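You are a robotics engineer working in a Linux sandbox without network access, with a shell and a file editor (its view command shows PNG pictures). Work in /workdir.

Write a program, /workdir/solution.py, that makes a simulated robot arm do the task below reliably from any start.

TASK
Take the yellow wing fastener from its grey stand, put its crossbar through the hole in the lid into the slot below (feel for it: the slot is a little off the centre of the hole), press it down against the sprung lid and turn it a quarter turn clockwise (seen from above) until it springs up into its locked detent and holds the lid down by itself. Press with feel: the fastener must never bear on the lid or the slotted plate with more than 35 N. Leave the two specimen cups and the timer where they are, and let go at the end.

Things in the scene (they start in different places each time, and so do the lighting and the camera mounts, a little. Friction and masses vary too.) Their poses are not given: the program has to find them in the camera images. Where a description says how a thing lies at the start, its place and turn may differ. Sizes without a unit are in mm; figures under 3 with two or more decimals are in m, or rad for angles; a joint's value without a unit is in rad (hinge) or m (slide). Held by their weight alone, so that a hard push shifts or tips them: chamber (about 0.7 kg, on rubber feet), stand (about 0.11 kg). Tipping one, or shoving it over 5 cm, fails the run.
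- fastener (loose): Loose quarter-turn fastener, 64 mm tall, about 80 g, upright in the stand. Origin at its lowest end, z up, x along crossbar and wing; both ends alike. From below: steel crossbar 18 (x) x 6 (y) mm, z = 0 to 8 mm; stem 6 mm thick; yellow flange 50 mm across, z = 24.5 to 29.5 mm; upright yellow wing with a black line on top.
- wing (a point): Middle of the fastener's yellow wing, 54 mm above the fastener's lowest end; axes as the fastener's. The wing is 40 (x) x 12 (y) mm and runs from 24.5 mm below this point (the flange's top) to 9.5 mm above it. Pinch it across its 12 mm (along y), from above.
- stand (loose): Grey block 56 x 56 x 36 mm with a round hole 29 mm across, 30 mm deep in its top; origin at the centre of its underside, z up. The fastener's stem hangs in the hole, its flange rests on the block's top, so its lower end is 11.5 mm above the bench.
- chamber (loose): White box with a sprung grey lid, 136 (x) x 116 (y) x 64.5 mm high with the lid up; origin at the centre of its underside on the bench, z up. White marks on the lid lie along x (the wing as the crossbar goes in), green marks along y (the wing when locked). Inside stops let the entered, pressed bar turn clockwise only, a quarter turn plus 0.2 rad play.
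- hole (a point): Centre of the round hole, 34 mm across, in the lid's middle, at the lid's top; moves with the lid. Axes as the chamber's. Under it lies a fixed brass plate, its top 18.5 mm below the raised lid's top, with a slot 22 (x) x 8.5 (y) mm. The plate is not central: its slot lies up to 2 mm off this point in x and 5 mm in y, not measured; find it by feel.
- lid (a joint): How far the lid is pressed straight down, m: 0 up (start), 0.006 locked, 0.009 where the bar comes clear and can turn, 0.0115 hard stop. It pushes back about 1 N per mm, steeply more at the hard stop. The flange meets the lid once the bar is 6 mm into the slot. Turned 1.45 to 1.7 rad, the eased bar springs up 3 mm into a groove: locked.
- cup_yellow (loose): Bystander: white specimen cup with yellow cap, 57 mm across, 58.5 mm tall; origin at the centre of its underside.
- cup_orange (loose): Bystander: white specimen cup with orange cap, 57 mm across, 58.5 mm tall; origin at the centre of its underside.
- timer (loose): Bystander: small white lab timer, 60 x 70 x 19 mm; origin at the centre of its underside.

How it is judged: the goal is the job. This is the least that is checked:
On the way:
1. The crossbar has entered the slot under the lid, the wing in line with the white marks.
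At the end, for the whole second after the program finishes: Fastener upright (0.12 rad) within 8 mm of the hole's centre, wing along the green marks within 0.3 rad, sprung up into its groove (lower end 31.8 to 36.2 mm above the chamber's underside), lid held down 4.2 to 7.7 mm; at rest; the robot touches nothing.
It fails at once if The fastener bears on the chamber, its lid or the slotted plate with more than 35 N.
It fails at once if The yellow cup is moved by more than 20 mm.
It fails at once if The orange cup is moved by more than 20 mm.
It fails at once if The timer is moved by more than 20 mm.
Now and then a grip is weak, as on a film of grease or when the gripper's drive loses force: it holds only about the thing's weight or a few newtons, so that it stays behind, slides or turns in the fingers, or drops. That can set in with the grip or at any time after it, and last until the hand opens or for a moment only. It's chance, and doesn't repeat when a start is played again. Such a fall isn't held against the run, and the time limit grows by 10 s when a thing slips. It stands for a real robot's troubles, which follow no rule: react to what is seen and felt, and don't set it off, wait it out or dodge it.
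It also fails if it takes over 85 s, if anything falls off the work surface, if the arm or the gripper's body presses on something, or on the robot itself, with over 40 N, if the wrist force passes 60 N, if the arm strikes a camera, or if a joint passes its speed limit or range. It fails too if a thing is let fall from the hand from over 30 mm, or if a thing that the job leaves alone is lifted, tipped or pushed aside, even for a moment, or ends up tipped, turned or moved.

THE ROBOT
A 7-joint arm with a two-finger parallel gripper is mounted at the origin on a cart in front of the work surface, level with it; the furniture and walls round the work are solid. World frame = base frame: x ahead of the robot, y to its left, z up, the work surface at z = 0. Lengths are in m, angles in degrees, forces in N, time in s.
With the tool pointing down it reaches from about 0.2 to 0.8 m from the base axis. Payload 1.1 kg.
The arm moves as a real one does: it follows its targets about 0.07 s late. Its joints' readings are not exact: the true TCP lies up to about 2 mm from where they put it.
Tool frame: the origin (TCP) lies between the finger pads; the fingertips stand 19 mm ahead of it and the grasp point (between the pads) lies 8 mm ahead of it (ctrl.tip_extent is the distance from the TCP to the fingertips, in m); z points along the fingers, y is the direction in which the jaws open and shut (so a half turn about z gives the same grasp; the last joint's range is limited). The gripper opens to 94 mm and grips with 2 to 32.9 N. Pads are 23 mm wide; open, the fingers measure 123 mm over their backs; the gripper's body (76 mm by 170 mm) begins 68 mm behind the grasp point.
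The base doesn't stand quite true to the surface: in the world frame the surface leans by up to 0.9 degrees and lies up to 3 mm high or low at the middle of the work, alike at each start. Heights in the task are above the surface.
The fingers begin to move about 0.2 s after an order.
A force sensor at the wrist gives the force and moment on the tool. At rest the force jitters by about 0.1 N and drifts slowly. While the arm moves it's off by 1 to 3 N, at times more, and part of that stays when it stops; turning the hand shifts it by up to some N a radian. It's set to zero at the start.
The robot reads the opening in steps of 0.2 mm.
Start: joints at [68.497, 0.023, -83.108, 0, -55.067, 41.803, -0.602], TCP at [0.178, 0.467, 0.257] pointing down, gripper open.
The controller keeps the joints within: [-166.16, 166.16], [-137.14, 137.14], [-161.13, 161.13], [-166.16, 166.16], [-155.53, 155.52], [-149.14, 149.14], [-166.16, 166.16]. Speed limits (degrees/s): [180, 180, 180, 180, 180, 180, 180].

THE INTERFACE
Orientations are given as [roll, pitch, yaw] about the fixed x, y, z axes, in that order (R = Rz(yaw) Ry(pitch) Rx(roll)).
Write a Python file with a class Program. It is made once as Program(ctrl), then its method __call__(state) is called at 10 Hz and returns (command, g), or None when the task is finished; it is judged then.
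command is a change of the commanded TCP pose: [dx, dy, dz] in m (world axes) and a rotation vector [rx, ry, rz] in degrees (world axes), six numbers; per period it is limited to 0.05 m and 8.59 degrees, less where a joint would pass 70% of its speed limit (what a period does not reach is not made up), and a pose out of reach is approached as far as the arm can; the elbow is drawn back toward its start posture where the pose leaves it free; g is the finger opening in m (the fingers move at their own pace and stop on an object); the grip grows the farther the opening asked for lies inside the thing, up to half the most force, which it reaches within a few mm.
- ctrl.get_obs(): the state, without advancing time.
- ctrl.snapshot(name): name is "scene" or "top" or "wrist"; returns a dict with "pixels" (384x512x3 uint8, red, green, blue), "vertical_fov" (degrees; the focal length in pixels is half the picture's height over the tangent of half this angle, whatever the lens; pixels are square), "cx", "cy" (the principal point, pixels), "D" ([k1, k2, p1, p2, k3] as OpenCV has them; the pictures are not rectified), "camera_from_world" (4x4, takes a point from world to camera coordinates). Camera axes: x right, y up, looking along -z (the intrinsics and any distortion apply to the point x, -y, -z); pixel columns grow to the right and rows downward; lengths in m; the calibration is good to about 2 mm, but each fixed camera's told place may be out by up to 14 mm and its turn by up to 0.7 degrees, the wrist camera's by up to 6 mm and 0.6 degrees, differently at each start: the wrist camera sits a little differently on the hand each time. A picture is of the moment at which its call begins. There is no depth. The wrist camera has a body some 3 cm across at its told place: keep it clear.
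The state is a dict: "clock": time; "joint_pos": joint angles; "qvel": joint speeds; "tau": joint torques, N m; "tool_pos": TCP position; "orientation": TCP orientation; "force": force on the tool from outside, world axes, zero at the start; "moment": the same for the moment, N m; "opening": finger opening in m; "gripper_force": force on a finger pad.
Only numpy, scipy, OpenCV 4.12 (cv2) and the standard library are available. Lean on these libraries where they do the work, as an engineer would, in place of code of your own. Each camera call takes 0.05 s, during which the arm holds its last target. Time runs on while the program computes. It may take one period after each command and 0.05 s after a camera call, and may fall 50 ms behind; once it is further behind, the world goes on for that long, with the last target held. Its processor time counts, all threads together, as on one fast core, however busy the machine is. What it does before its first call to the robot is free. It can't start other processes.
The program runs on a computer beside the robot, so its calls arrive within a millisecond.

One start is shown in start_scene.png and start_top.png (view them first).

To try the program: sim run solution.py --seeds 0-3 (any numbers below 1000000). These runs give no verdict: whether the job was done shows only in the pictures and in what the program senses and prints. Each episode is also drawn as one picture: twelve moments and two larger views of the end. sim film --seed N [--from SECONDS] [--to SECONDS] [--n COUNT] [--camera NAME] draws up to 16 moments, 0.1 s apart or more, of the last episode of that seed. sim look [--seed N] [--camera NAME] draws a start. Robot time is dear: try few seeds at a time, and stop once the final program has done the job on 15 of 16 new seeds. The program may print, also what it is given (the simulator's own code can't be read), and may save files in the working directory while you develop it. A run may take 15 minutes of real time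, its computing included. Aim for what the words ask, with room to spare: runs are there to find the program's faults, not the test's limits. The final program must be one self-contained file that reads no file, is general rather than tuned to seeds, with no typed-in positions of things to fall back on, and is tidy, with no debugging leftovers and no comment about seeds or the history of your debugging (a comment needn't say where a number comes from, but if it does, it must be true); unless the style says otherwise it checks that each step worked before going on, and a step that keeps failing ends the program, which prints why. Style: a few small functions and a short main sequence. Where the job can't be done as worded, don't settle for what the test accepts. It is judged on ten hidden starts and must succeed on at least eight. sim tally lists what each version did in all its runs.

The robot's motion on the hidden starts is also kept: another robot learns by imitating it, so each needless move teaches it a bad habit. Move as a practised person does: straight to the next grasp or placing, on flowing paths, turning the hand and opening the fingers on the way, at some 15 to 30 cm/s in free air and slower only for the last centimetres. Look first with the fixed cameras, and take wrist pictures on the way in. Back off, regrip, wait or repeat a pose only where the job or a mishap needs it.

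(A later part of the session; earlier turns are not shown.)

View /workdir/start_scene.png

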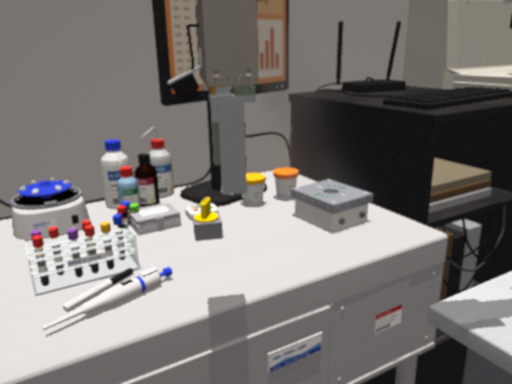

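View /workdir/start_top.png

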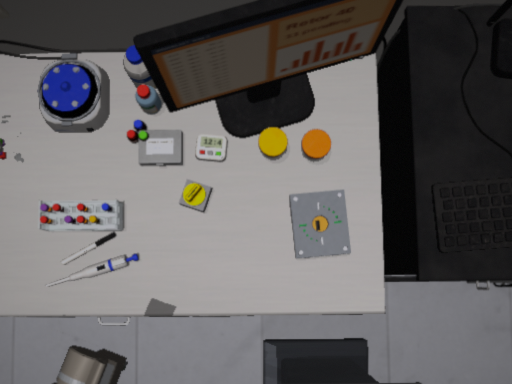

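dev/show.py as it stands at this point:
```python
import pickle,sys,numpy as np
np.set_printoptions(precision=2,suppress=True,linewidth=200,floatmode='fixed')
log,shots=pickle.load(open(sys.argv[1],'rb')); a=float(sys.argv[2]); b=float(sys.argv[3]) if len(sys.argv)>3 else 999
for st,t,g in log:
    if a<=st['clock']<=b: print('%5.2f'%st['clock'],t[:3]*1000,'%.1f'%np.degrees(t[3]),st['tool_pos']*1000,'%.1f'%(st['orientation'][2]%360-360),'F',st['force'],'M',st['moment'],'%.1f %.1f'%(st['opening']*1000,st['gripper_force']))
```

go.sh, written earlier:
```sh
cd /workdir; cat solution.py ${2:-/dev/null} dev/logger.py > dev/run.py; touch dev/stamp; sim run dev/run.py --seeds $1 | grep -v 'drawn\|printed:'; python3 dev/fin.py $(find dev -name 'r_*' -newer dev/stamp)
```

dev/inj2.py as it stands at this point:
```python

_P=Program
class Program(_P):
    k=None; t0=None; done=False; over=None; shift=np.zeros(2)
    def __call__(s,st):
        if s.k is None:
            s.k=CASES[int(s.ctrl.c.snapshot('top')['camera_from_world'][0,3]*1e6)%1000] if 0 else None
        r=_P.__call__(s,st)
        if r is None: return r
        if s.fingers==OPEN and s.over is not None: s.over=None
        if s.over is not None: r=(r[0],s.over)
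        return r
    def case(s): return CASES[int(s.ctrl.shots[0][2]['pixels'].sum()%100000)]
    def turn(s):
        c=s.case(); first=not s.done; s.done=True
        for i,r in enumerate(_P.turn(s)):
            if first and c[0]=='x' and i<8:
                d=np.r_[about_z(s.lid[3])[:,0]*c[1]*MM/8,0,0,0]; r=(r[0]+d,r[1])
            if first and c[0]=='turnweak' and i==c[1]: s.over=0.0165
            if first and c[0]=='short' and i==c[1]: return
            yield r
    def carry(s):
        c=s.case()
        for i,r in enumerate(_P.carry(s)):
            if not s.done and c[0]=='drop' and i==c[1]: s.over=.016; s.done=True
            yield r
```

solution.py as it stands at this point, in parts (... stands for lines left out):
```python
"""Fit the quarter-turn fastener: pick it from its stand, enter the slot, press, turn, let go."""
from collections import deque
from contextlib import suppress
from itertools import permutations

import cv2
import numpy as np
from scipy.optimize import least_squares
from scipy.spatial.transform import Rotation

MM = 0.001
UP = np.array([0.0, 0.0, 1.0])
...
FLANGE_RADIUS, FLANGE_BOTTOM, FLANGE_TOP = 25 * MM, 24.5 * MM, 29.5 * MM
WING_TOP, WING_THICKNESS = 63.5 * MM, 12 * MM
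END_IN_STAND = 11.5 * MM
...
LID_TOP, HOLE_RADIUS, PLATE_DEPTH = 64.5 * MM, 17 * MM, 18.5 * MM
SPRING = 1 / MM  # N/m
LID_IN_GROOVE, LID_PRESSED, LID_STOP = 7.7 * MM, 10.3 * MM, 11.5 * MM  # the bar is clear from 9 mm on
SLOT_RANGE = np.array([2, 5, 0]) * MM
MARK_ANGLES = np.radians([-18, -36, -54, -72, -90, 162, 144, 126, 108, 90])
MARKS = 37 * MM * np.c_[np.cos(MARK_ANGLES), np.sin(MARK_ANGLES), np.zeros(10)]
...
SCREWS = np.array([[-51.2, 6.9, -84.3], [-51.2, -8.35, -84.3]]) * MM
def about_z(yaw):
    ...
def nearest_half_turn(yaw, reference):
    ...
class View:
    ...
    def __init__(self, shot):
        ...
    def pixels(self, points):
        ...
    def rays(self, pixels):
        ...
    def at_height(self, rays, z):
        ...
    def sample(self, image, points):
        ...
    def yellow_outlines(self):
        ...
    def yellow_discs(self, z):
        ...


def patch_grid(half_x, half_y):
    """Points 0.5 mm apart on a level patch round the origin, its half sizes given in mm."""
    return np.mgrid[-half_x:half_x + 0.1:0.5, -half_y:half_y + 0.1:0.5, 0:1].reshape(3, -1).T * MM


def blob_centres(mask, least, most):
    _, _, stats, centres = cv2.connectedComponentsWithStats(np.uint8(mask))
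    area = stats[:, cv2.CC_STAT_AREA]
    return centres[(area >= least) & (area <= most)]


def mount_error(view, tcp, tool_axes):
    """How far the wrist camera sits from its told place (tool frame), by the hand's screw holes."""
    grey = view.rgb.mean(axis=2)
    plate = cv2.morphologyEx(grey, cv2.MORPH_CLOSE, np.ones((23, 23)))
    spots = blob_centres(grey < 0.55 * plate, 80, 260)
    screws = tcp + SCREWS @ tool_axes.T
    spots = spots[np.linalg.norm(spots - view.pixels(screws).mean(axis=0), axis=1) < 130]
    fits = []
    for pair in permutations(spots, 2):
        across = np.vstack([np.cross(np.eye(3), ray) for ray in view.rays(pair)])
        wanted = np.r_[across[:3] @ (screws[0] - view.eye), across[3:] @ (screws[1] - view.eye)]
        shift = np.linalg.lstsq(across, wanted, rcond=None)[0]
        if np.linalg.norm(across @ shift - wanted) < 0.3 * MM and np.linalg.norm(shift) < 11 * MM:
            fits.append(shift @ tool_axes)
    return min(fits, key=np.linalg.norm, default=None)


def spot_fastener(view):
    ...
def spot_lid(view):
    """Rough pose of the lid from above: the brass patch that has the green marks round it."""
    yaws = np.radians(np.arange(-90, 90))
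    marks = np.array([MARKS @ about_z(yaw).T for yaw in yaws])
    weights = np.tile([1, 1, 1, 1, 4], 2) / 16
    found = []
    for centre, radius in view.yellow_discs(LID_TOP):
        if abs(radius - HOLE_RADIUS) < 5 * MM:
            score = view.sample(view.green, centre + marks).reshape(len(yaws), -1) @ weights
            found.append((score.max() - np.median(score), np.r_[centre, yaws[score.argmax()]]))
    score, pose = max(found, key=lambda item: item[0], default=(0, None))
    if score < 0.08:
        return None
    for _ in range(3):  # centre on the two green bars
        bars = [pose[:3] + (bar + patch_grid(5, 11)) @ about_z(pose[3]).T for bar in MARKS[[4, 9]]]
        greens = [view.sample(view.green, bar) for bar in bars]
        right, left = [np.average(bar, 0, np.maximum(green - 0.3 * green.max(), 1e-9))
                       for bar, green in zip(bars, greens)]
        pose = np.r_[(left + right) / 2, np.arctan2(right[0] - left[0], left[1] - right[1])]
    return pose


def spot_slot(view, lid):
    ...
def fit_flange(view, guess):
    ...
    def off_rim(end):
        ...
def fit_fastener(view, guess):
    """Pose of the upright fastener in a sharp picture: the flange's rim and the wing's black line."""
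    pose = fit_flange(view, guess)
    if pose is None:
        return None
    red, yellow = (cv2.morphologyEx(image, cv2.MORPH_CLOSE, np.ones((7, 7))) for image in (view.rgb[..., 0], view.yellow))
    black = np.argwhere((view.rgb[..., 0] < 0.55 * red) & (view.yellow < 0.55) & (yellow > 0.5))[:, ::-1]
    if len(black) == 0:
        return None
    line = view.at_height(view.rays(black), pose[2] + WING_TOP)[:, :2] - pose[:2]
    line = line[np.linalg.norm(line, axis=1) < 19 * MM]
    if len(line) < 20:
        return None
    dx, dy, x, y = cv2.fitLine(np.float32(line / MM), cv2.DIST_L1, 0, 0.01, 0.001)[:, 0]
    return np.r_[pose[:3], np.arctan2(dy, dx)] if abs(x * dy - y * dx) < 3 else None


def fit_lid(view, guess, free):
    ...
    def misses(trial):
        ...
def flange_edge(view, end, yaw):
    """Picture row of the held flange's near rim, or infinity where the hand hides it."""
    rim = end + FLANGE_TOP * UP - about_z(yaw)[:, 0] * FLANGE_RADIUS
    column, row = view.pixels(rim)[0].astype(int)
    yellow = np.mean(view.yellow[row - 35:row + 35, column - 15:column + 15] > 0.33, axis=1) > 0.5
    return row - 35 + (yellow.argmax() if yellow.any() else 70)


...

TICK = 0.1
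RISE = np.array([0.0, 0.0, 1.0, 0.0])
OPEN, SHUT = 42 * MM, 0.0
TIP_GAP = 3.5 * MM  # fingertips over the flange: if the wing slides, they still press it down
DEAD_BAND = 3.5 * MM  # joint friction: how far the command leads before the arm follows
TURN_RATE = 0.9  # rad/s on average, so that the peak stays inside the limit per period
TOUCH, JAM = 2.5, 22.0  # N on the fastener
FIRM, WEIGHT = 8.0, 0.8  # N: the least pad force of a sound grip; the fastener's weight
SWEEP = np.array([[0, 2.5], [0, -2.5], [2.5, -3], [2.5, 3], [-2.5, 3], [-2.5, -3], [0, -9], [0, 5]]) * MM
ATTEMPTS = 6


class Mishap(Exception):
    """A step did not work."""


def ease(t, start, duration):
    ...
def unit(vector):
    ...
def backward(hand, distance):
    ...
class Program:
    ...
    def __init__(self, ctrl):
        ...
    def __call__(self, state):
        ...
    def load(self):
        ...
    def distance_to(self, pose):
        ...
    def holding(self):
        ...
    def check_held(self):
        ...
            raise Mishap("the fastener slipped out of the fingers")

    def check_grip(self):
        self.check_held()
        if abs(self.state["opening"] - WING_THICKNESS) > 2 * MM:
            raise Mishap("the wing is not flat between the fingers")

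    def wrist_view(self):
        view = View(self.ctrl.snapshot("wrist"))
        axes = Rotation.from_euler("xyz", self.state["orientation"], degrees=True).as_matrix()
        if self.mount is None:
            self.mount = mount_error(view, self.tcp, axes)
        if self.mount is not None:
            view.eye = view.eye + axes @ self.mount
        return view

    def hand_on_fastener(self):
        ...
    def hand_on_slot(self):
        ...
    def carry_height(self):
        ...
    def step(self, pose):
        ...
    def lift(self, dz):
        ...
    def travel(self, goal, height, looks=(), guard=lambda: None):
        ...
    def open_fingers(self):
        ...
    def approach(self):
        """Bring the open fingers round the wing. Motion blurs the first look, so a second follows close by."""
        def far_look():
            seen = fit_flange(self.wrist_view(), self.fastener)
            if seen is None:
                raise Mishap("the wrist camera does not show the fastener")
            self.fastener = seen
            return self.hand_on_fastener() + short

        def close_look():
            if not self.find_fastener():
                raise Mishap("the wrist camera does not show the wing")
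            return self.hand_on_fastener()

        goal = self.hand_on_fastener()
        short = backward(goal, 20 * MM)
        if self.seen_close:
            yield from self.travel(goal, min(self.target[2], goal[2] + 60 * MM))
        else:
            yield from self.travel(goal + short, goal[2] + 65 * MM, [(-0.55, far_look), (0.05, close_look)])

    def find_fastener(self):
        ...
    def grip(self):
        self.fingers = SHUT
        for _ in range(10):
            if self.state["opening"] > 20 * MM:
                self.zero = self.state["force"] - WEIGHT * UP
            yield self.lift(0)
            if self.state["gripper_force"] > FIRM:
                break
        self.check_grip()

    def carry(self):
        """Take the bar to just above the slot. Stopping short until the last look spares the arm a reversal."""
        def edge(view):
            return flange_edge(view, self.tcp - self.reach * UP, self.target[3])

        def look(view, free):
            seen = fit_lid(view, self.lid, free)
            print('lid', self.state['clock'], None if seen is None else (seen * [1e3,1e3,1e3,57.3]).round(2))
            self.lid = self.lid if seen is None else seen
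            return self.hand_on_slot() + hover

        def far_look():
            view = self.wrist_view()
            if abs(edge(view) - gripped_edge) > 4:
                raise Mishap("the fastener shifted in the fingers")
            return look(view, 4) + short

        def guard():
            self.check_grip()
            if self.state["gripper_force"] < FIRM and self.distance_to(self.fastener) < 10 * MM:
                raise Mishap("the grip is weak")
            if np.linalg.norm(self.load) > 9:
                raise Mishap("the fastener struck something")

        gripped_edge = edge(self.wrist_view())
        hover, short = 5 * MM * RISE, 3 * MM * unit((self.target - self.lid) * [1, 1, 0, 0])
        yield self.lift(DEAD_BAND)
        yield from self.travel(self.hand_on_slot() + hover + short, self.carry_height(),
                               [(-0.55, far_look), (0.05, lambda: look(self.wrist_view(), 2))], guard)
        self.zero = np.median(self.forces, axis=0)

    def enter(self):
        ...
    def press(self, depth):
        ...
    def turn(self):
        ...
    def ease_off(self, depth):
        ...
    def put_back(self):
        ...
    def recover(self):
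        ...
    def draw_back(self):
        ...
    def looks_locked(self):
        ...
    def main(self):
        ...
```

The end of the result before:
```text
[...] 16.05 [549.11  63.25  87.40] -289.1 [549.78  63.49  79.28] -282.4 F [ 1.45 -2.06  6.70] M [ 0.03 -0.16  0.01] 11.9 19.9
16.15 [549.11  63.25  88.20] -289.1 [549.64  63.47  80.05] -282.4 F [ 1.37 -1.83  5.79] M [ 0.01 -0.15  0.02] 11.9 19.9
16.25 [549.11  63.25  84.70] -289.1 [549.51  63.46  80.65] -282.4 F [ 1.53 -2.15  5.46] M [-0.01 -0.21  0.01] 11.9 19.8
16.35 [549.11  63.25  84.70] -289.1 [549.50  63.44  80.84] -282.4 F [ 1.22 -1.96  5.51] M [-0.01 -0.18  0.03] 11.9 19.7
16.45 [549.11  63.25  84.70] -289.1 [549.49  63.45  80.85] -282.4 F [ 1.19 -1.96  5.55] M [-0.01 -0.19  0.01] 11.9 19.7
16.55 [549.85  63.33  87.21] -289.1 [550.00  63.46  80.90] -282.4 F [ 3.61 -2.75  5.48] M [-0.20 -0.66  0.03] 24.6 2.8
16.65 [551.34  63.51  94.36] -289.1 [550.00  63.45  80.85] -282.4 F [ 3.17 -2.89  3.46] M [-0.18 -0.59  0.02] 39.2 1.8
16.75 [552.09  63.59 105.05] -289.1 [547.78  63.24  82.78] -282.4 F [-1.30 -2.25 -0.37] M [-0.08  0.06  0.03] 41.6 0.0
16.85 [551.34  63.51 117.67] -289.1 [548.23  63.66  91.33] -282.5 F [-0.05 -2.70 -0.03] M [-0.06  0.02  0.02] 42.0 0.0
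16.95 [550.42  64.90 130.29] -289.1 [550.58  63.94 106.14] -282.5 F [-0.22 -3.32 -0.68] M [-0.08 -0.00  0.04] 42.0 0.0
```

```bash
cd /workdir; python3 - <<'E'
import re
s=open('solution.py').read()
s=re.sub(r" *print\('.*\n","",s)
s=s.replace('''    def wrist_view(self):
''','''    def check_clear(self):
        if np.linalg.norm(self.load) > BUMP:
            raise Mishap("the hand struck something")

    def wrist_view(self):
''')
s=s.replace('''            if np.linalg.norm(self.load) > 9:
                raise Mishap("the fastener struck something")
''','').replace('''            self.check_grip()
            if self.state["gripper_force"] < FIRM''','''            self.check_grip()
            self.check_clear()
            if self.state["gripper_force"] < FIRM''')
s=s.replace("TOUCH, JAM = 2.5, 22.0  # N on the fastener","TOUCH, BUMP, JAM = 2.5, 9.0, 22.0  # N at the wrist")
s=s.replace('''            yield from self.travel(goal + short, goal[2] + 65 * MM, [(-0.55, far_look), (0.05, close_look)])
''','''            looks = [(FAR_LOOK, far_look), (CLOSE_LOOK, close_look)]
            yield from self.travel(goal + short, goal[2] + 65 * MM, looks, self.check_clear)
''')
s=s.replace('''        yield from self.travel(self.hand_on_slot() + hover + short, self.carry_height(),
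                               [(-0.55, far_look), (0.05, lambda: look(self.wrist_view(), 2))], guard)
''','''        looks = [(FAR_LOOK, far_look), (CLOSE_LOOK, lambda: look(self.wrist_view(), 2))]
        yield from self.travel(self.hand_on_slot() + hover + short, self.carry_height(), looks, guard)
''')
s=s.replace("ATTEMPTS = 6","FAR_LOOK, CLOSE_LOOK = -0.55, 0.05  # s after the end of the stroke across\nATTEMPTS = 6")
s=s.replace('''    red, yellow = (cv2.morphologyEx(image, cv2.MORPH_CLOSE, np.ones((7, 7))) for image in (view.rgb[..., 0], view.yellow))
    black = np.argwhere((view.rgb[..., 0] < 0.55 * red) & (view.yellow < 0.55) & (yellow > 0.5))[:, ::-1]
''','''    red, yellow = view.rgb[..., 0], view.yellow
    black = np.argwhere((red < 0.55 * closed(red, 7)) & (yellow < 0.55) & (closed(yellow, 7) > 0.5))[:, ::-1]
''')
s=s.replace('''    plate = cv2.morphologyEx(grey, cv2.MORPH_CLOSE, np.ones((23, 23)))
    spots = blob_centres(grey < 0.55 * plate, 80, 260)''','''    spots = blob_centres(grey < 0.55 * closed(grey, 23), 80, 260)''')
s=s.replace('''def blob_centres''','''def closed(image, size):
    """The image with dark details narrower than size pixels filled in."""
    return cv2.morphologyEx(image, cv2.MORPH_CLOSE, np.ones((size, size)))


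def blob_centres''')
s=s.replace('''        pose = np.r_[(left + right) / 2, np.arctan2(right[0] - left[0], left[1] - right[1])]
    return pose
''','''        pose = np.r_[(left + right) / 2, np.arctan2(right[0] - left[0], left[1] - right[1])]
    # Both ends are alike: take the one that leaves the arm's last joint room for the quarter turn.
    return np.r_[pose[:3], nearest_half_turn(pose[3], np.arctan2(pose[1], pose[0]) + np.radians(20))]
''')
s=s.replace('''"""Picture row of the held flange's near rim, or infinity where the hand hides it."""''','''"""Picture row where the held flange's yellow begins; a fixed row below that if the hand hides it."""''')
s=s.replace("SWEEP = np","# Corners of the search for the slot, about the first guess, in the lid's axes.\nSWEEP = np")
s=s.replace('''"""Fit the quarter-turn fastener: pick it from its stand, enter the slot, press, turn, let go."""''','''"""Fit the quarter-turn fastener: pick it from its stand, enter the slot, press, turn, let go.

The top camera gives rough places, the wrist camera refines them on the way in, and the wrist
force guides the bar into the slot, sets the depth of the press and shows that the detent caught.
"""''')
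open('solution.py','w').write(s)
E
cat solution.py | sed -n '235,520p'; (echo "CASES={54916:('drop',2),76619:('drop',13),15486:('drop',25)}"; cat dev/inj2.py) > dev/inj.py; bash dev/go.sh 5,8,11 dev/inj.py
```

```text


# ---------------------------------------------------------------- moving

TICK = 0.1
RISE = np.array([0.0, 0.0, 1.0, 0.0])
OPEN, SHUT = 42 * MM, 0.0
TIP_GAP = 3.5 * MM  # fingertips over the flange: if the wing slides, they still press it down
DEAD_BAND = 3.5 * MM  # joint friction: how far the command leads before the arm follows
TURN_RATE = 0.9  # rad/s on average, so that the peak stays inside the limit per period
TOUCH, BUMP, JAM = 2.5, 9.0, 22.0  # N at the wrist
FIRM, WEIGHT = 8.0, 0.8  # N: the least pad force of a sound grip; the fastener's weight
# Corners of the search for the slot, about the first guess, in the lid's axes.
SWEEP = np.array([[0, 2.5], [0, -2.5], [2.5, -3], [2.5, 3], [-2.5, 3], [-2.5, -3], [0, -9], [0, 5]]) * MM
FAR_LOOK, CLOSE_LOOK = -0.55, 0.05  # s after the end of the stroke across
ATTEMPTS = 6


class Mishap(Exception):
    """A step did not work."""


def ease(t, start, duration):
    return (1 - np.cos(np.pi * np.clip((t - start) / duration, 0, 1))) / 2


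def unit(vector):
    return vector / max(np.linalg.norm(vector), 1e-9)


def backward(hand, distance):
    """The shift that draws the hand back along the wing, bringing the wrist camera over its target."""
    return distance * np.array([np.cos(hand[3]), np.sin(hand[3]), 0, 0])


class Program:
    """Each step is a generator that yields one command per period; the tool always points down."""

    def __init__(self, ctrl):
        self.ctrl = ctrl
        self.reach = FLANGE_TOP + TIP_GAP + ctrl.tip_extent  # TCP above the fastener's lowest end
        self.fingers, self.mount, self.zero = OPEN, None, np.zeros(3)
        self.seen_close = self.entered = False
        self.forces = deque(maxlen=15)
        self.script = self.main()

    def __call__(self, state):
        self.state, self.tcp = state, state["tool_pos"]
        self.forces.append(state["force"])
        return next(self.script, None)

    @property
    def load(self):
        return self.state["force"] - self.zero

    def distance_to(self, pose):
        return np.linalg.norm(self.tcp[:2] - pose[:2])

    def holding(self):
        return self.fingers == SHUT and self.state["opening"] > WING_THICKNESS / 2

    def check_held(self):
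        if not self.holding():
            raise Mishap("the fastener slipped out of the fingers")

    def check_grip(self):
        self.check_held()
        if abs(self.state["opening"] - WING_THICKNESS) > 2 * MM:
            raise Mishap("the wing is not flat between the fingers")

    def check_clear(self):
        if np.linalg.norm(self.load) > BUMP:
            raise Mishap("the hand struck something")

    def wrist_view(self):
        view = View(self.ctrl.snapshot("wrist"))
        axes = Rotation.from_euler("xyz", self.state["orientation"], degrees=True).as_matrix()
        if self.mount is None:
            self.mount = mount_error(view, self.tcp, axes)
        if self.mount is not None:
            view.eye = view.eye + axes @ self.mount
        return view

    def hand_on_fastener(self):
        yaw = nearest_half_turn(self.fastener[3], self.lid[3] - (1.25 if self.entered else 1) * np.pi)
        return np.r_[self.fastener[:3] + self.reach * UP, yaw]

    def hand_on_slot(self):
        position = self.lid[:3] + about_z(self.lid[3]) @ self.slot + (self.reach - PLATE_DEPTH) * UP
        return np.r_[position, self.lid[3] - np.pi]

    def carry_height(self):
        return self.lid[2] + self.reach + 22 * MM

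    def step(self, pose):
        change, self.target = pose - self.target, np.array(pose)
        return np.r_[change[:3], 0, 0, np.degrees(change[3])], self.fingers

    def lift(self, dz):
        return self.step(self.target + dz * RISE)

    def travel(self, goal, height, looks=(), guard=lambda: None):
        """To a safe height, across and down to the goal, as overlapping strokes.

        Each look is (seconds after the end of the stroke across, function that gives a better goal).
        """
        start, looks = self.target.copy(), list(looks)
        rise, across, drop = height - start[2], (goal - start) * (1 - RISE), height - goal[2]
        crossing = max(0.5 + np.linalg.norm(across[:2]) / 0.24, abs(across[3]) / TURN_RATE)
        if rise > 10 * MM:
            outward = 3 * MM * unit(start * [1, 1, 0, 0])  # the shoulder lags at lift-off and draws the hand in
            over, strokes = 0.4 + crossing, [(rise * RISE, 0, 0.8), (outward, 0, 0.3), (-outward, 0.3, 0.3)]
        else:
            over, strokes = crossing, [(rise * RISE, 0, crossing)]
        strokes += [(across, over - crossing, crossing), (-drop * RISE, over - 0.3, 0.3 + drop / 0.085)]
        t = 0.0
        while t < max(begin + duration for _, begin, duration in strokes) - TICK / 3:
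            guard()
            if looks and t >= over + looks[0][0]:
                better = looks.pop(0)[1]()
                strokes.append((better - goal, t, 0.45))
                goal = better
            t += TICK
            yield self.step(start + sum(shift * ease(t, begin, duration) for shift, begin, duration in strokes))

    def open_fingers(self):
        self.fingers = OPEN
        for _ in range(10):
            if self.state["opening"] > 20 * MM:
                break
            yield self.lift(0)

    def approach(self):
        """Bring the open fingers round the wing. Motion blurs the first look, so a second follows close by."""
        def far_look():
            seen = fit_flange(self.wrist_view(), self.fastener)
            if seen is None:
                raise Mishap("the wrist camera does not show the fastener")
            self.fastener = seen
            return self.hand_on_fastener() + short

        def close_look():
            if not self.find_fastener():
                raise Mishap("the wrist camera does not show the wing")
            return self.hand_on_fastener()

        goal = self.hand_on_fastener()
        short = backward(goal, 20 * MM)
        if self.seen_close:
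            yield from self.travel(goal, min(self.target[2], goal[2] + 60 * MM))
        else:
            looks = [(FAR_LOOK, far_look), (CLOSE_LOOK, close_look)]
            yield from self.travel(goal + short, goal[2] + 65 * MM, looks, self.check_clear)

    def find_fastener(self):
        seen = fit_fastener(self.wrist_view(), self.fastener)
        if seen is None:
            return False
        if not self.seen_close:
            self.lid[:2] += seen[:2] - self.from_top[:2]  # the top camera's error is common to both
        self.fastener, self.seen_close = seen, True
        return True

    def grip(self):
        self.fingers = SHUT
        for _ in range(10):
            if self.state["opening"] > 20 * MM:
                self.zero = self.state["force"] - WEIGHT * UP
            yield self.lift(0)
            if self.state["gripper_force"] > FIRM:
                break
        self.check_grip()

    def carry(self):
        """Take the bar to just above the slot. Stopping short until the last look spares the arm a reversal."""
        def edge(view):
            return flange_edge(view, self.tcp - self.reach * UP, self.target[3])

        def look(view, free):
            seen = fit_lid(view, self.lid, free)
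            self.lid = self.lid if seen is None else seen
            return self.hand_on_slot() + hover

        def far_look():
            view = self.wrist_view()
            if abs(edge(view) - gripped_edge) > 4:
                raise Mishap("the fastener shifted in the fingers")
            return look(view, 4) + short

        def guard():
            self.check_grip()
            self.check_clear()
            if self.state["gripper_force"] < FIRM and self.distance_to(self.fastener) < 10 * MM:
                raise Mishap("the grip is weak")

        gripped_edge = edge(self.wrist_view())
        hover, short = 5 * MM * RISE, 3 * MM * unit((self.target - self.lid) * [1, 1, 0, 0])
        yield self.lift(DEAD_BAND)
        looks = [(FAR_LOOK, far_look), (CLOSE_LOOK, lambda: look(self.wrist_view(), 2))]
        yield from self.travel(self.hand_on_slot() + hover + short, self.carry_height(), looks, guard)
        self.zero = np.median(self.forces, axis=0)

    def enter(self):
        """Lower the bar; where it meets the plate, slide it about under a light load until it drops in."""
        plate = self.hand_on_slot()
        corners = list(plate[:2] + SWEEP @ about_z(self.lid[3])[:2, :2].T)
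        pose, last, unloaded = self.target.copy(), self.tcp, [self.zero]
        touched, sliding, deadline = False, False, self.state["clock"] + 20
        while self.tcp[2] > plate[2] - 6.5 * MM:
            self.check_grip()
            if not corners or self.state["clock"] > deadline or np.linalg.norm(self.load) > JAM:
                raise Mishap("the bar does not find the slot")
            sideways, upward = self.load[:2], self.load[2]
            if upward < TOUCH:
                if sliding:  # dropped in: take back the lead that kept the arm sliding
                    pose[:2] -= 0.5 * (pose[:2] - self.tcp[:2])
                elif np.linalg.norm(sideways) > TOUCH:  # yield to the slot's wall
                    pose[:2] += 0.6 * MM * unit(sideways)
                pose[2] -= (0.8 if touched else 1.3) * MM
                unloaded.append(self.state["force"])
            else:
                ahead = corners[0] - self.tcp[:2]
                if np.linalg.norm(ahead) < 1 * MM or sideways @ unit(ahead) < -4.5:
                    corners.pop(0)
                stuck = np.linalg.norm(self.tcp[:2] - last[:2]) < 0.15 * MM
                pose[:2] += (0.9 if stuck else 0.5) * MM * unit(ahead)
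                pose[2] += (np.interp(upward, [3, 4.5, 9, 11], [-0.4, 0, 0, 0.4]) if touched else 1.3) * MM
                touched = True
            last, sliding = self.tcp, upward >= TOUCH
            yield self.step(pose)
        self.zero, self.entered = np.median(unloaded, axis=0), True

    def press(self, depth):
        """Press the lid down by about this depth, judged by its spring."""
        plate = self.hand_on_slot()[2]
        while self.load[2] < SPRING * (depth - 0.6 * MM):  # the arm runs on a little
            self.check_grip()
            if self.tcp[2] < plate - 25 * MM:
                raise Mishap("the lid does not push back")
            yield self.lift(-1.5 * MM if self.load[2] < 6 else -0.7 * MM)
        if self.tcp[2] > plate - 12 * MM:
            self.entered = False
            raise Mishap("the fastener stops too high")

    def turn(self):
        """Turn clockwise to the green marks, taking the wind-up out of the joints meanwhile."""
        start, angle = self.target.copy(), self.lid[3] - 1.5 * np.pi - self.target[3]
        duration = max(0.2 + abs(angle) / TURN_RATE, 0.5)
        for t in np.arange(TICK, duration + TICK, TICK):
            self.check_grip()
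            if np.linalg.norm(self.load) > JAM or abs(self.state["moment"][2]) > 0.3:
                raise Mishap("the fastener jams")
            yield self.step(start + [0, 0, DEAD_BAND * ease(t, 0.1, 0.4), angle * ease(t, 0, duration)])

    def ease_off(self, depth):
        """Rise while the lid follows, then open; true if it follows so far that the bar is in its groove."""
        bottom, sprung = self.tcp[2], False
        while not sprung and self.load[2] > TOUCH and self.target[2] < bottom + 25 * MM:
            yield self.lift(0.8 * MM if self.tcp[2] > bottom + 0.2 * MM else 1.3 * MM)
            sprung = self.tcp[2] - bottom > depth - LID_IN_GROOVE and self.load[2] > TOUCH
        self.fastener = np.r_[self.tcp - self.reach * UP, self.target[3]]
        self.fingers = OPEN
        yield self.lift(-DEAD_BAND)  # halts the rise
        return sprung

    def put_back(self):
        """Lower the held fastener to where it was taken from."""
        home = self.hand_on_fastener()
        if self.distance_to(home) > 10 * MM:
            above = home + 50 * MM * RISE
            with suppress(Mishap):
                yield from self.travel(above, max(self.carry_height(), above[2]), guard=self.check_held)
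        pose = np.r_[home[:2], min(self.target[2], self.tcp[2] + 10 * MM), home[3]]
        while self.holding() and self.load[2] < 2 * TOUCH and pose[2] > home[2] - DEAD_BAND:
            pose[2] -= 2.5 * MM if pose[2] > home[2] + 12 * MM else 1.5 * MM
            yield self.step(pose)

    def recover(self):
        """After a mishap, leave the fastener supported; true if it then stands between the open fingers."""
        if self.holding() and self.entered:
            yield from self.ease_off(LID_PRESSED)
            return False
        if self.holding():
            yield from self.put_back()
        if self.holding():
            yield from self.open_fingers()
seed 5: ran (16.95 s)
  peaks (forces smoothed over 0.04 s; joint_speed as a share of its limit): {'wrist_N': 10.65, 'joint_speed': 0.41}
    At 3.2 s: the wing is not flat between the fingers.
    Locked.
    /workdir/dev/r_54916.pkl
seed 8: ran (13.95 s)
  peaks (forces smoothed over 0.04 s; joint_speed as a share of its limit): {'wrist_N': 1.87, 'joint_speed': 0.29}
    At 5.0 s: the wing is not flat between the fingers.
    At 10.9 s: the fastener slipped out of the fingers.
    Stopped: the fastener is not upright where it was left.
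    /workdir/dev/r_76619.pkl
seed 11: ran (15.9 s)
  peaks (forces smoothed over 0.04 s; joint_speed as a share of its limit): {'wrist_N': 2.27, 'joint_speed': 0.18}
    At 6.4 s: the wing is not flat between the fingers.
    At 12.9 s: the fastener slipped out of the fingers.
    Stopped: the fastener is not upright where it was left.
    /workdir/dev/r_15486.pkl
3 run
dev/r_15486.pkl slot [-1.4   4.56] lid moved None fastener vs slot None
dev/r_54916.pkl slot [-2.    3.53] lid moved [-1.25  0.09 -6.54 -0.02] fastener vs slot [-2.98  1.22 33.58 89.58]
dev/r_76619.pkl slot [1.49 3.91] lid moved None fastener vs slot None
```

```bash
cd /workdir; python3 - <<'E'
import pickle,cv2,numpy as np
ims=[]
for f in ('76619','15486'):
    log,shots=pickle.load(open(f'dev/r_{f}.pkl','rb'))
    ims.append(np.hstack([cv2.resize(shots[-3][2]['pixels'][110:300,150:403,::-1],(512,384),interpolation=cv2.INTER_CUBIC),cv2.resize(shots[-2][2]['pixels'][110:300,150:403,::-1],(512,384),interpolation=cv2.INTER_CUBIC),shots[-1][2]['pixels'][:,:,::-1]]))
cv2.imwrite('dev/m.png',np.vstack(ims))
E
```

View /workdir/dev/m.png

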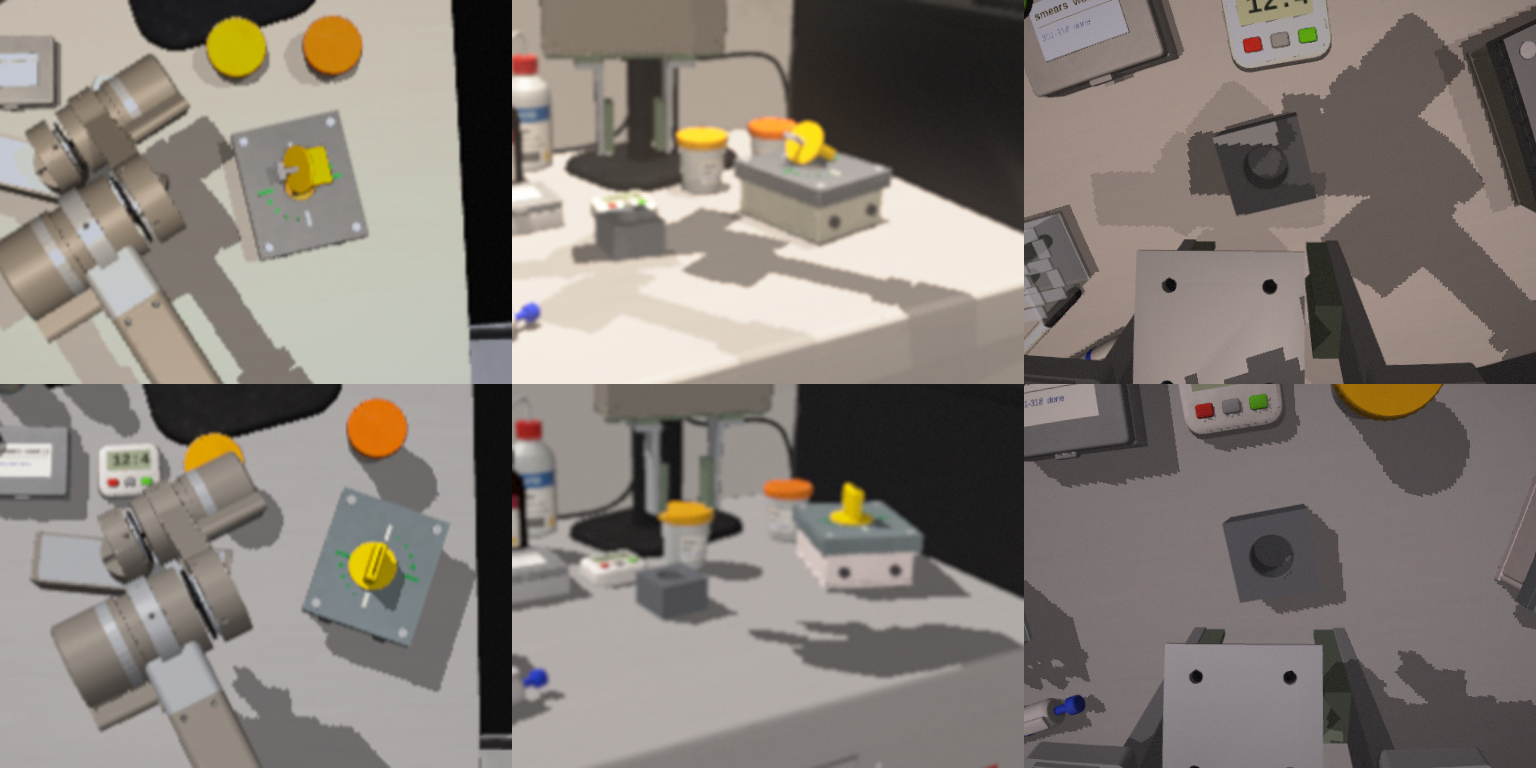

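```bash
cd /workdir; sed -i "s/        if s.over is not None: r=(r\[0\],s.over)/        if s.over is not None: r=(r[0],s.over); s.n=getattr(s,'n',0)+1; s.over=None if s.n>=2 else s.over/; s/s.over=.016; s.done=True/s.over=.0135; s.done=True/" dev/inj2.py; (echo "CASES={15486:('drop',24)}"; cat dev/inj2.py) > dev/inj.py; bash dev/go.sh 11 dev/inj.py; bash dev/go.sh 100-107
```

```text
seed 11: ran (34.35 s)
  peaks (forces smoothed over 0.04 s; joint_speed as a share of its limit): {'wrist_N': 12.6, 'joint_speed': 0.41}
    At 18.7 s: the bar does not find the slot.
    Locked.
    /workdir/dev/r_15486.pkl
1 run
dev/r_15486.pkl slot [-1.4   4.56] lid moved [-2.11  2.24 -7.28  0.31] fastener vs slot [-2.05  1.44 33.09 89.39]
seed 100: stopped at 15.52 s: the force at the wrist passed 60 N (15.52 s)
  peaks (forces smoothed over 0.04 s; joint_speed as a share of its limit): {'wrist_N': 61.75, 'joint_speed': 0.17}
    At 12.0 s: the fastener stops too high.
seed 101: ran (13.9 s)
  peaks (forces smoothed over 0.04 s; joint_speed as a share of its limit): {'wrist_N': 9.69, 'joint_speed': 0.41}
    Locked.
    /workdir/dev/r_72265.pkl
seed 102: ran (13.9 s)
  peaks (forces smoothed over 0.04 s; joint_speed as a share of its limit): {'wrist_N': 11.22, 'joint_speed': 0.41}
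    Locked.
    /workdir/dev/r_31035.pkl
seed 103: ran (13.8 s)
  peaks (forces smoothed over 0.04 s; joint_speed as a share of its limit): {'wrist_N': 9.71, 'joint_speed': 0.41}
    Locked.
    /workdir/dev/r_1037.pkl
seed 104: ran (13.5 s)
  peaks (forces smoothed over 0.04 s; joint_speed as a share of its limit): {'wrist_N': 10.44, 'joint_speed': 0.41}
    Locked.
    /workdir/dev/r_76679.pkl
seed 105: ran (13.5 s)
  peaks (forces smoothed over 0.04 s; joint_speed as a share of its limit): {'wrist_N': 9.55, 'joint_speed': 0.41}
    Locked.
    /workdir/dev/r_3505.pkl
seed 106: ran (14.8 s)
  peaks (forces smoothed over 0.04 s; joint_speed as a share of its limit): {'wrist_N': 10.08, 'joint_speed': 0.48}
    Locked.
    /workdir/dev/r_86880.pkl
seed 107: ran (13.2 s)
  peaks (forces smoothed over 0.04 s; joint_speed as a share of its limit): {'wrist_N': 10.04, 'joint_speed': 0.41}
    Locked.
    /workdir/dev/r_12212.pkl
8 run
dev/r_1037.pkl slot [1.52 3.35] lid moved [-0.96  0.74 -6.01 -0.49] fastener vs slot [ -1.18   2.08  33.48 -90.34]
dev/r_31035.pkl slot [2.   4.28] lid moved [-1.74  0.82 -6.21 -0.09] fastener vs slot [-1.52  0.41 34.43 89.18]
dev/r_76679.pkl slot [-0.11  4.23] lid moved [-1.91  0.33 -5.84  0.09] fastener vs slot [-1.12  0.32 33.84 89.16]
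dev/r_72265.pkl slot [-1.01  4.2 ] lid moved [-0.82  0.92 -5.42 -0.17] fastener vs slot [ -0.86   0.47  33.93 -89.26]
dev/r_12212.pkl slot [0.66 3.23] lid moved [-0.45 -1.35 -5.49 -0.13] fastener vs slot [ -0.19   0.28  34.05 -90.55]
dev/r_86880.pkl slot [0.4  3.71] lid moved [-0.29 -1.34 -6.26 -0.16] fastener vs slot [ 0.67 -0.11 33.27 89.36]
dev/r_3505.pkl slot [-0.6   3.44] lid moved [-1.1   0.25 -5.46 -0.33] fastener vs slot [ -0.65   0.44  34.19 -90.39]
```

```bash
cd /workdir; sim film --seed 100 --from 5.5 --to 15.5 --n 16 --camera wrist; sim film --seed 100 --from 5.5 --to 15.5 --n 16;  python3 dev/show.py dev/r_15486.pkl 5.9 19 | cut -c1-130 | awk 'NR<22||NR%3==0'
```

```text
picture: /workdir/pics/part_1_100.png
picture: /workdir/pics/part_2_100.png
 5.90 [558.90  41.56 102.90] -199.3 [558.62  41.85 108.95] -199.3 F [ 0.15  0.24 -0.32] M [0.01 0.01 0.00] 11.9 16.4
 6.00 [559.11  41.39 102.90] -199.3 [558.35  41.84 104.49] -199.3 F [-0.20  0.22 -0.99] M [0.01 0.01 0.00] 11.9 16.4
 6.10 [559.14  41.37 102.90] -199.3 [558.70  41.85 103.37] -199.3 F [-0.47  0.29 -0.32] M [ 0.01  0.02 -0.01] 11.9 16.4
 6.20 [559.14  41.37 101.60] -199.3 [558.79  41.87 103.27] -199.2 F [-0.51  0.36 -0.27] M [0.01 0.01 0.01] 11.9 16.4
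 6.30 [559.14  41.37 100.30] -199.3 [559.11  41.88 103.37] -199.2 F [-0.44  0.13  0.38] M [ 0.00  0.02 -0.01] 13.3 0.0
 6.40 [559.14  41.37  99.00] -199.3 [559.83  41.94 102.71] -199.2 F [-0.31  0.16  0.25] M [ 0.01  0.01 -0.01] 13.5 0.0
 6.50 [559.14  41.37  97.70] -199.3 [560.08  41.96 101.61] -199.2 F [-0.98  0.53  1.35] M [-0.02  0.06 -0.01] 11.9 16.4
 6.60 [559.09  42.26  99.00] -199.3 [560.07  41.97 100.19] -199.2 F [-0.62  1.00  3.04] M [ 0.01  0.05 -0.01] 11.9 16.4
 6.70 [559.06  43.16  98.77] -199.3 [560.04  41.96  99.55] -199.2 F [-0.51  0.99  3.19] M [ 0.02  0.02 -0.01] 11.9 16.4
 6.80 [559.02  44.06  98.56] -199.3 [560.04  41.97  99.54] -199.2 F [-0.44  0.92  3.30] M [ 0.01  0.02 -0.00] 11.9 16.4
 6.90 [558.97  44.96  98.35] -199.3 [560.06  41.96  99.54] -199.4 F [-0.10  0.54  3.28] M [-0.03 -0.03 -0.00] 11.9 16.4
 7.00 [558.91  45.86  98.07] -199.3 [560.08  41.95  99.56] -199.5 F [0.15 0.67 3.06] M [-0.08 -0.06  0.01] 11.9 16.4
 7.10 [558.90  46.36  97.89] -199.3 [560.01  42.49  99.56] -199.5 F [-0.69 -0.73  3.38] M [-0.27  0.04  0.00] 11.9 16.4
 7.20 [559.02  45.87  97.65] -199.3 [559.85  44.20  99.53] -199.5 F [-0.56 -0.74  3.19] M [-0.34  0.02 -0.00] 11.9 16.4
 7.30 [558.89  45.39  97.39] -199.3 [559.82  44.48  99.54] -199.4 F [-0.64 -3.68  3.12] M [-0.86  0.03  0.01] 11.9 16.4
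 7.40 [558.67  44.52  97.39] -199.3 [559.68  44.51  99.06] -199.4 F [ 0.83 -3.10  4.49] M [-0.79 -0.27  0.02] 11.9 16.4
 7.50 [558.46  43.64  97.39] -199.3 [559.64  44.52  98.63] -199.4 F [ 1.44 -3.35  5.26] M [-0.80 -0.31  0.03] 11.9 16.4
 7.60 [558.26  42.77  97.39] -199.3 [559.60  44.51  98.33] -199.3 F [ 1.75 -3.38  5.72] M [-0.74 -0.39  0.01] 11.9 16.4
 7.70 [558.06  41.89  97.39] -199.3 [559.55  44.52  98.06] -199.2 F [ 2.32 -2.95  6.23] M [-0.70 -0.48  0.01] 11.9 16.4
 7.80 [557.87  41.01  97.39] -199.3 [559.51  44.53  97.82] -199.1 F [ 2.85 -2.85  6.40] M [-0.65 -0.56  0.00] 11.9 16.4
 7.90 [557.69  40.13  97.39] -199.3 [559.46  44.52  97.59] -199.0 F [ 2.97 -2.73  6.36] M [-0.64 -0.65 -0.01] 11.9 16.4
 8.20 [557.17  37.48  97.39] -199.3 [559.36  44.55  96.85] -198.8 F [ 4.16 -2.17  7.16] M [-0.52 -0.77 -0.01] 11.9 16.4
 8.50 [556.86  35.60  97.39] -199.3 [558.93  43.27  96.04] -198.7 F [3.93 1.29 6.86] M [ 0.19 -0.79 -0.03] 11.9 16.4
 8.80 [556.71  34.11  97.39] -199.3 [558.54  41.90  95.57] -198.7 F [2.98 2.33 7.83] M [ 0.37 -0.66 -0.02] 11.9 16.4
 9.10 [556.80  31.88  97.45] -199.3 [558.50  41.50  95.45] -198.6 F [2.74 5.85 8.88] M [ 1.22 -0.65 -0.05] 11.9 16.4
 9.40 [558.27  31.09  97.77] -199.3 [558.50  41.13  95.36] -198.6 F [2.54 8.60 9.11] M [ 1.73 -0.60 -0.07] 11.9 16.4
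 9.70 [560.60  32.45  98.02] -199.3 [558.55  41.08  95.37] -198.6 F [1.96 8.31 8.82] M [ 1.72 -0.51 -0.07] 11.9 16.5
10.00 [562.56  33.67  98.02] -199.3 [558.79  40.96  95.38] -198.6 F [-0.59  5.87  8.03] M [ 1.09 -0.06 -0.07] 11.9 16.4
10.30 [564.10  34.77  98.12] -199.3 [559.32  40.95  95.18] -198.7 F [-1.53  4.58  8.67] M [ 0.86  0.19 -0.06] 11.9 16.4
10.60 [565.20  35.79  98.12] -199.3 [560.04  40.90  94.94] -198.8 F [-1.86  2.62  8.37] M [ 0.38  0.25 -0.04] 11.9 16.4
10.90 [566.15  36.95  98.12] -199.3 [560.65  40.89  94.81] -198.9 F [-2.15  1.17  8.16] M [ 0.04  0.29 -0.02] 11.9 16.4
11.20 [566.85  38.27  98.12] -199.3 [561.55  40.91  94.73] -199.0 F [-2.16  0.45  8.11] M [-0.04  0.30 -0.01] 11.9 16.4
11.50 [567.13  39.74  98.12] -199.3 [562.20  40.94  94.73] -199.2 F [-1.97  0.43  8.00] M [-0.04  0.28 -0.01] 11.9 16.4
11.80 [566.99  41.62  98.12] -199.3 [562.99  41.89  94.89] -199.2 F [-0.68 -1.53  7.83] M [-0.44  0.06 -0.02] 11.9 16.5
12.10 [565.99  42.70  98.12] -199.3 [563.22  42.87  94.97] -199.2 F [-0.08 -2.08  7.77] M [-0.62 -0.12 -0.00] 11.9 16.5
12.40 [563.46  43.64  98.12] -199.3 [563.21  43.06  94.97] -199.2 F [ 0.29 -3.88  7.58] M [-0.92 -0.16  0.00] 11.9 16.5
12.70 [560.91  44.51  98.20] -199.3 [563.02  43.24  94.81] -199.3 F [ 1.52 -5.43  7.04] M [-1.18 -0.36 -0.00] 11.9 16.5
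13.00 [559.48  44.99  98.20] -199.3 [561.60  43.75  94.98] -199.3 F [ 1.12 -5.43  7.25] M [-1.23 -0.29 -0.01] 11.9 16.5
13.30 [558.06  45.46  98.20] -199.3 [560.56  44.12  95.01] -199.3 F [ 1.02 -5.50  7.34] M [-1.26 -0.26 -0.01] 11.9 16.5
13.60 [556.63  45.90  98.20] -199.3 [559.58  44.46  95.06] -199.3 F [ 1.18 -5.79  6.92] M [-1.33 -0.30  0.00] 11.9 16.5
13.90 [555.03  45.87  98.20] -199.3 [558.98  44.80  95.22] -199.3 F [ 3.62 -5.00  5.32] M [-1.19 -0.69  0.00] 11.9 16.5
14.20 [553.98  43.82  98.20] -199.3 [558.63  44.97  95.38] -199.3 F [ 4.45 -4.89  5.46] M [-1.14 -0.87 -0.00] 11.9 16.5
14.50 [553.03  41.73  98.20] -199.3 [558.18  45.01  95.69] -199.1 F [ 5.18 -3.15  5.28] M [-0.81 -1.08 -0.02] 11.9 16.5
14.80 [552.20  39.58  98.20] -199.3 [557.76  45.02  95.89] -198.9 F [ 5.92 -2.02  5.23] M [-0.60 -1.23 -0.04] 11.9 16.4
15.10 [551.63  37.77  98.20] -199.3 [557.47  44.82  96.12] -198.7 F [6.37 0.53 5.70] M [-0.08 -1.34 -0.05] 11.9 16.4
15.40 [551.16  36.35  98.20] -199.3 [557.22  43.64  96.46] -198.7 F [5.99 1.11 6.32] M [ 0.14 -1.27 -0.04] 11.9 16.4
15.70 [550.68  34.93  98.20] -199.3 [556.79  42.28  96.52] -198.7 F [6.15 2.25 6.53] M [ 0.35 -1.26 -0.04] 11.9 16.4
16.00 [550.32  32.68  98.20] -199.3 [556.26  41.62  96.54] -198.6 F [6.04 4.61 6.43] M [ 0.87 -1.18 -0.03] 11.9 16.4
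16.30 [551.31  33.18  98.20] -199.3 [555.79  40.95  96.51] -198.6 F [4.99 5.64 7.05] M [ 1.14 -1.03 -0.04] 11.9 16.4
16.60 [553.20  35.12  98.20] -199.3 [555.81  40.97  96.53] -198.6 F [4.99 5.69 7.20] M [ 1.15 -1.02 -0.05] 11.9 16.4
16.90 [555.07  37.06  98.20] -199.3 [555.83  40.90  96.57] -198.8 F [4.47 4.64 6.20] M [ 0.87 -0.93 -0.02] 11.9 16.4
17.20 [556.62  38.76  98.20] -199.3 [556.25  40.92  96.44] -199.0 F [1.67 3.87 7.87] M [ 0.80 -0.38 -0.04] 11.9 16.4
17.50 [558.11  40.51  98.20] -199.3 [556.60  41.15  96.02] -199.1 F [0.63 0.89 7.44] M [ 0.10 -0.14  0.01] 11.9 16.4
17.80 [559.36  41.94  98.20] -199.3 [556.83  41.70  95.50] -199.2 F [ 0.25 -1.94  7.63] M [-0.59  0.01  0.00] 11.9 16.5
18.10 [560.43  42.99  98.20] -199.3 [557.41  42.94  95.30] -199.2 F [-0.69 -1.75  7.45] M [-0.50  0.08 -0.01] 11.9 16.5
18.40 [561.59  43.94  98.20] -199.3 [557.93  43.86  95.17] -199.2 F [-1.18 -2.65  7.70] M [-0.66  0.18 -0.00] 11.9 16.5
18.70 [563.77  45.09  99.73] -199.3 [558.26  44.11  94.87] -199.2 F [-3.25 -4.74  8.64] M [-1.07  0.59  0.01] 11.9 16.5
19.00 [565.27  45.21 118.30] -199.3 [560.26  44.36 100.31] -199.2 F [-2.66 -4.18  1.28] M [-0.96  0.46  0.04] 11.9 16.5
```

View /workdir/pics/part_1_100.png

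View /workdir/pics/part_2_100.png

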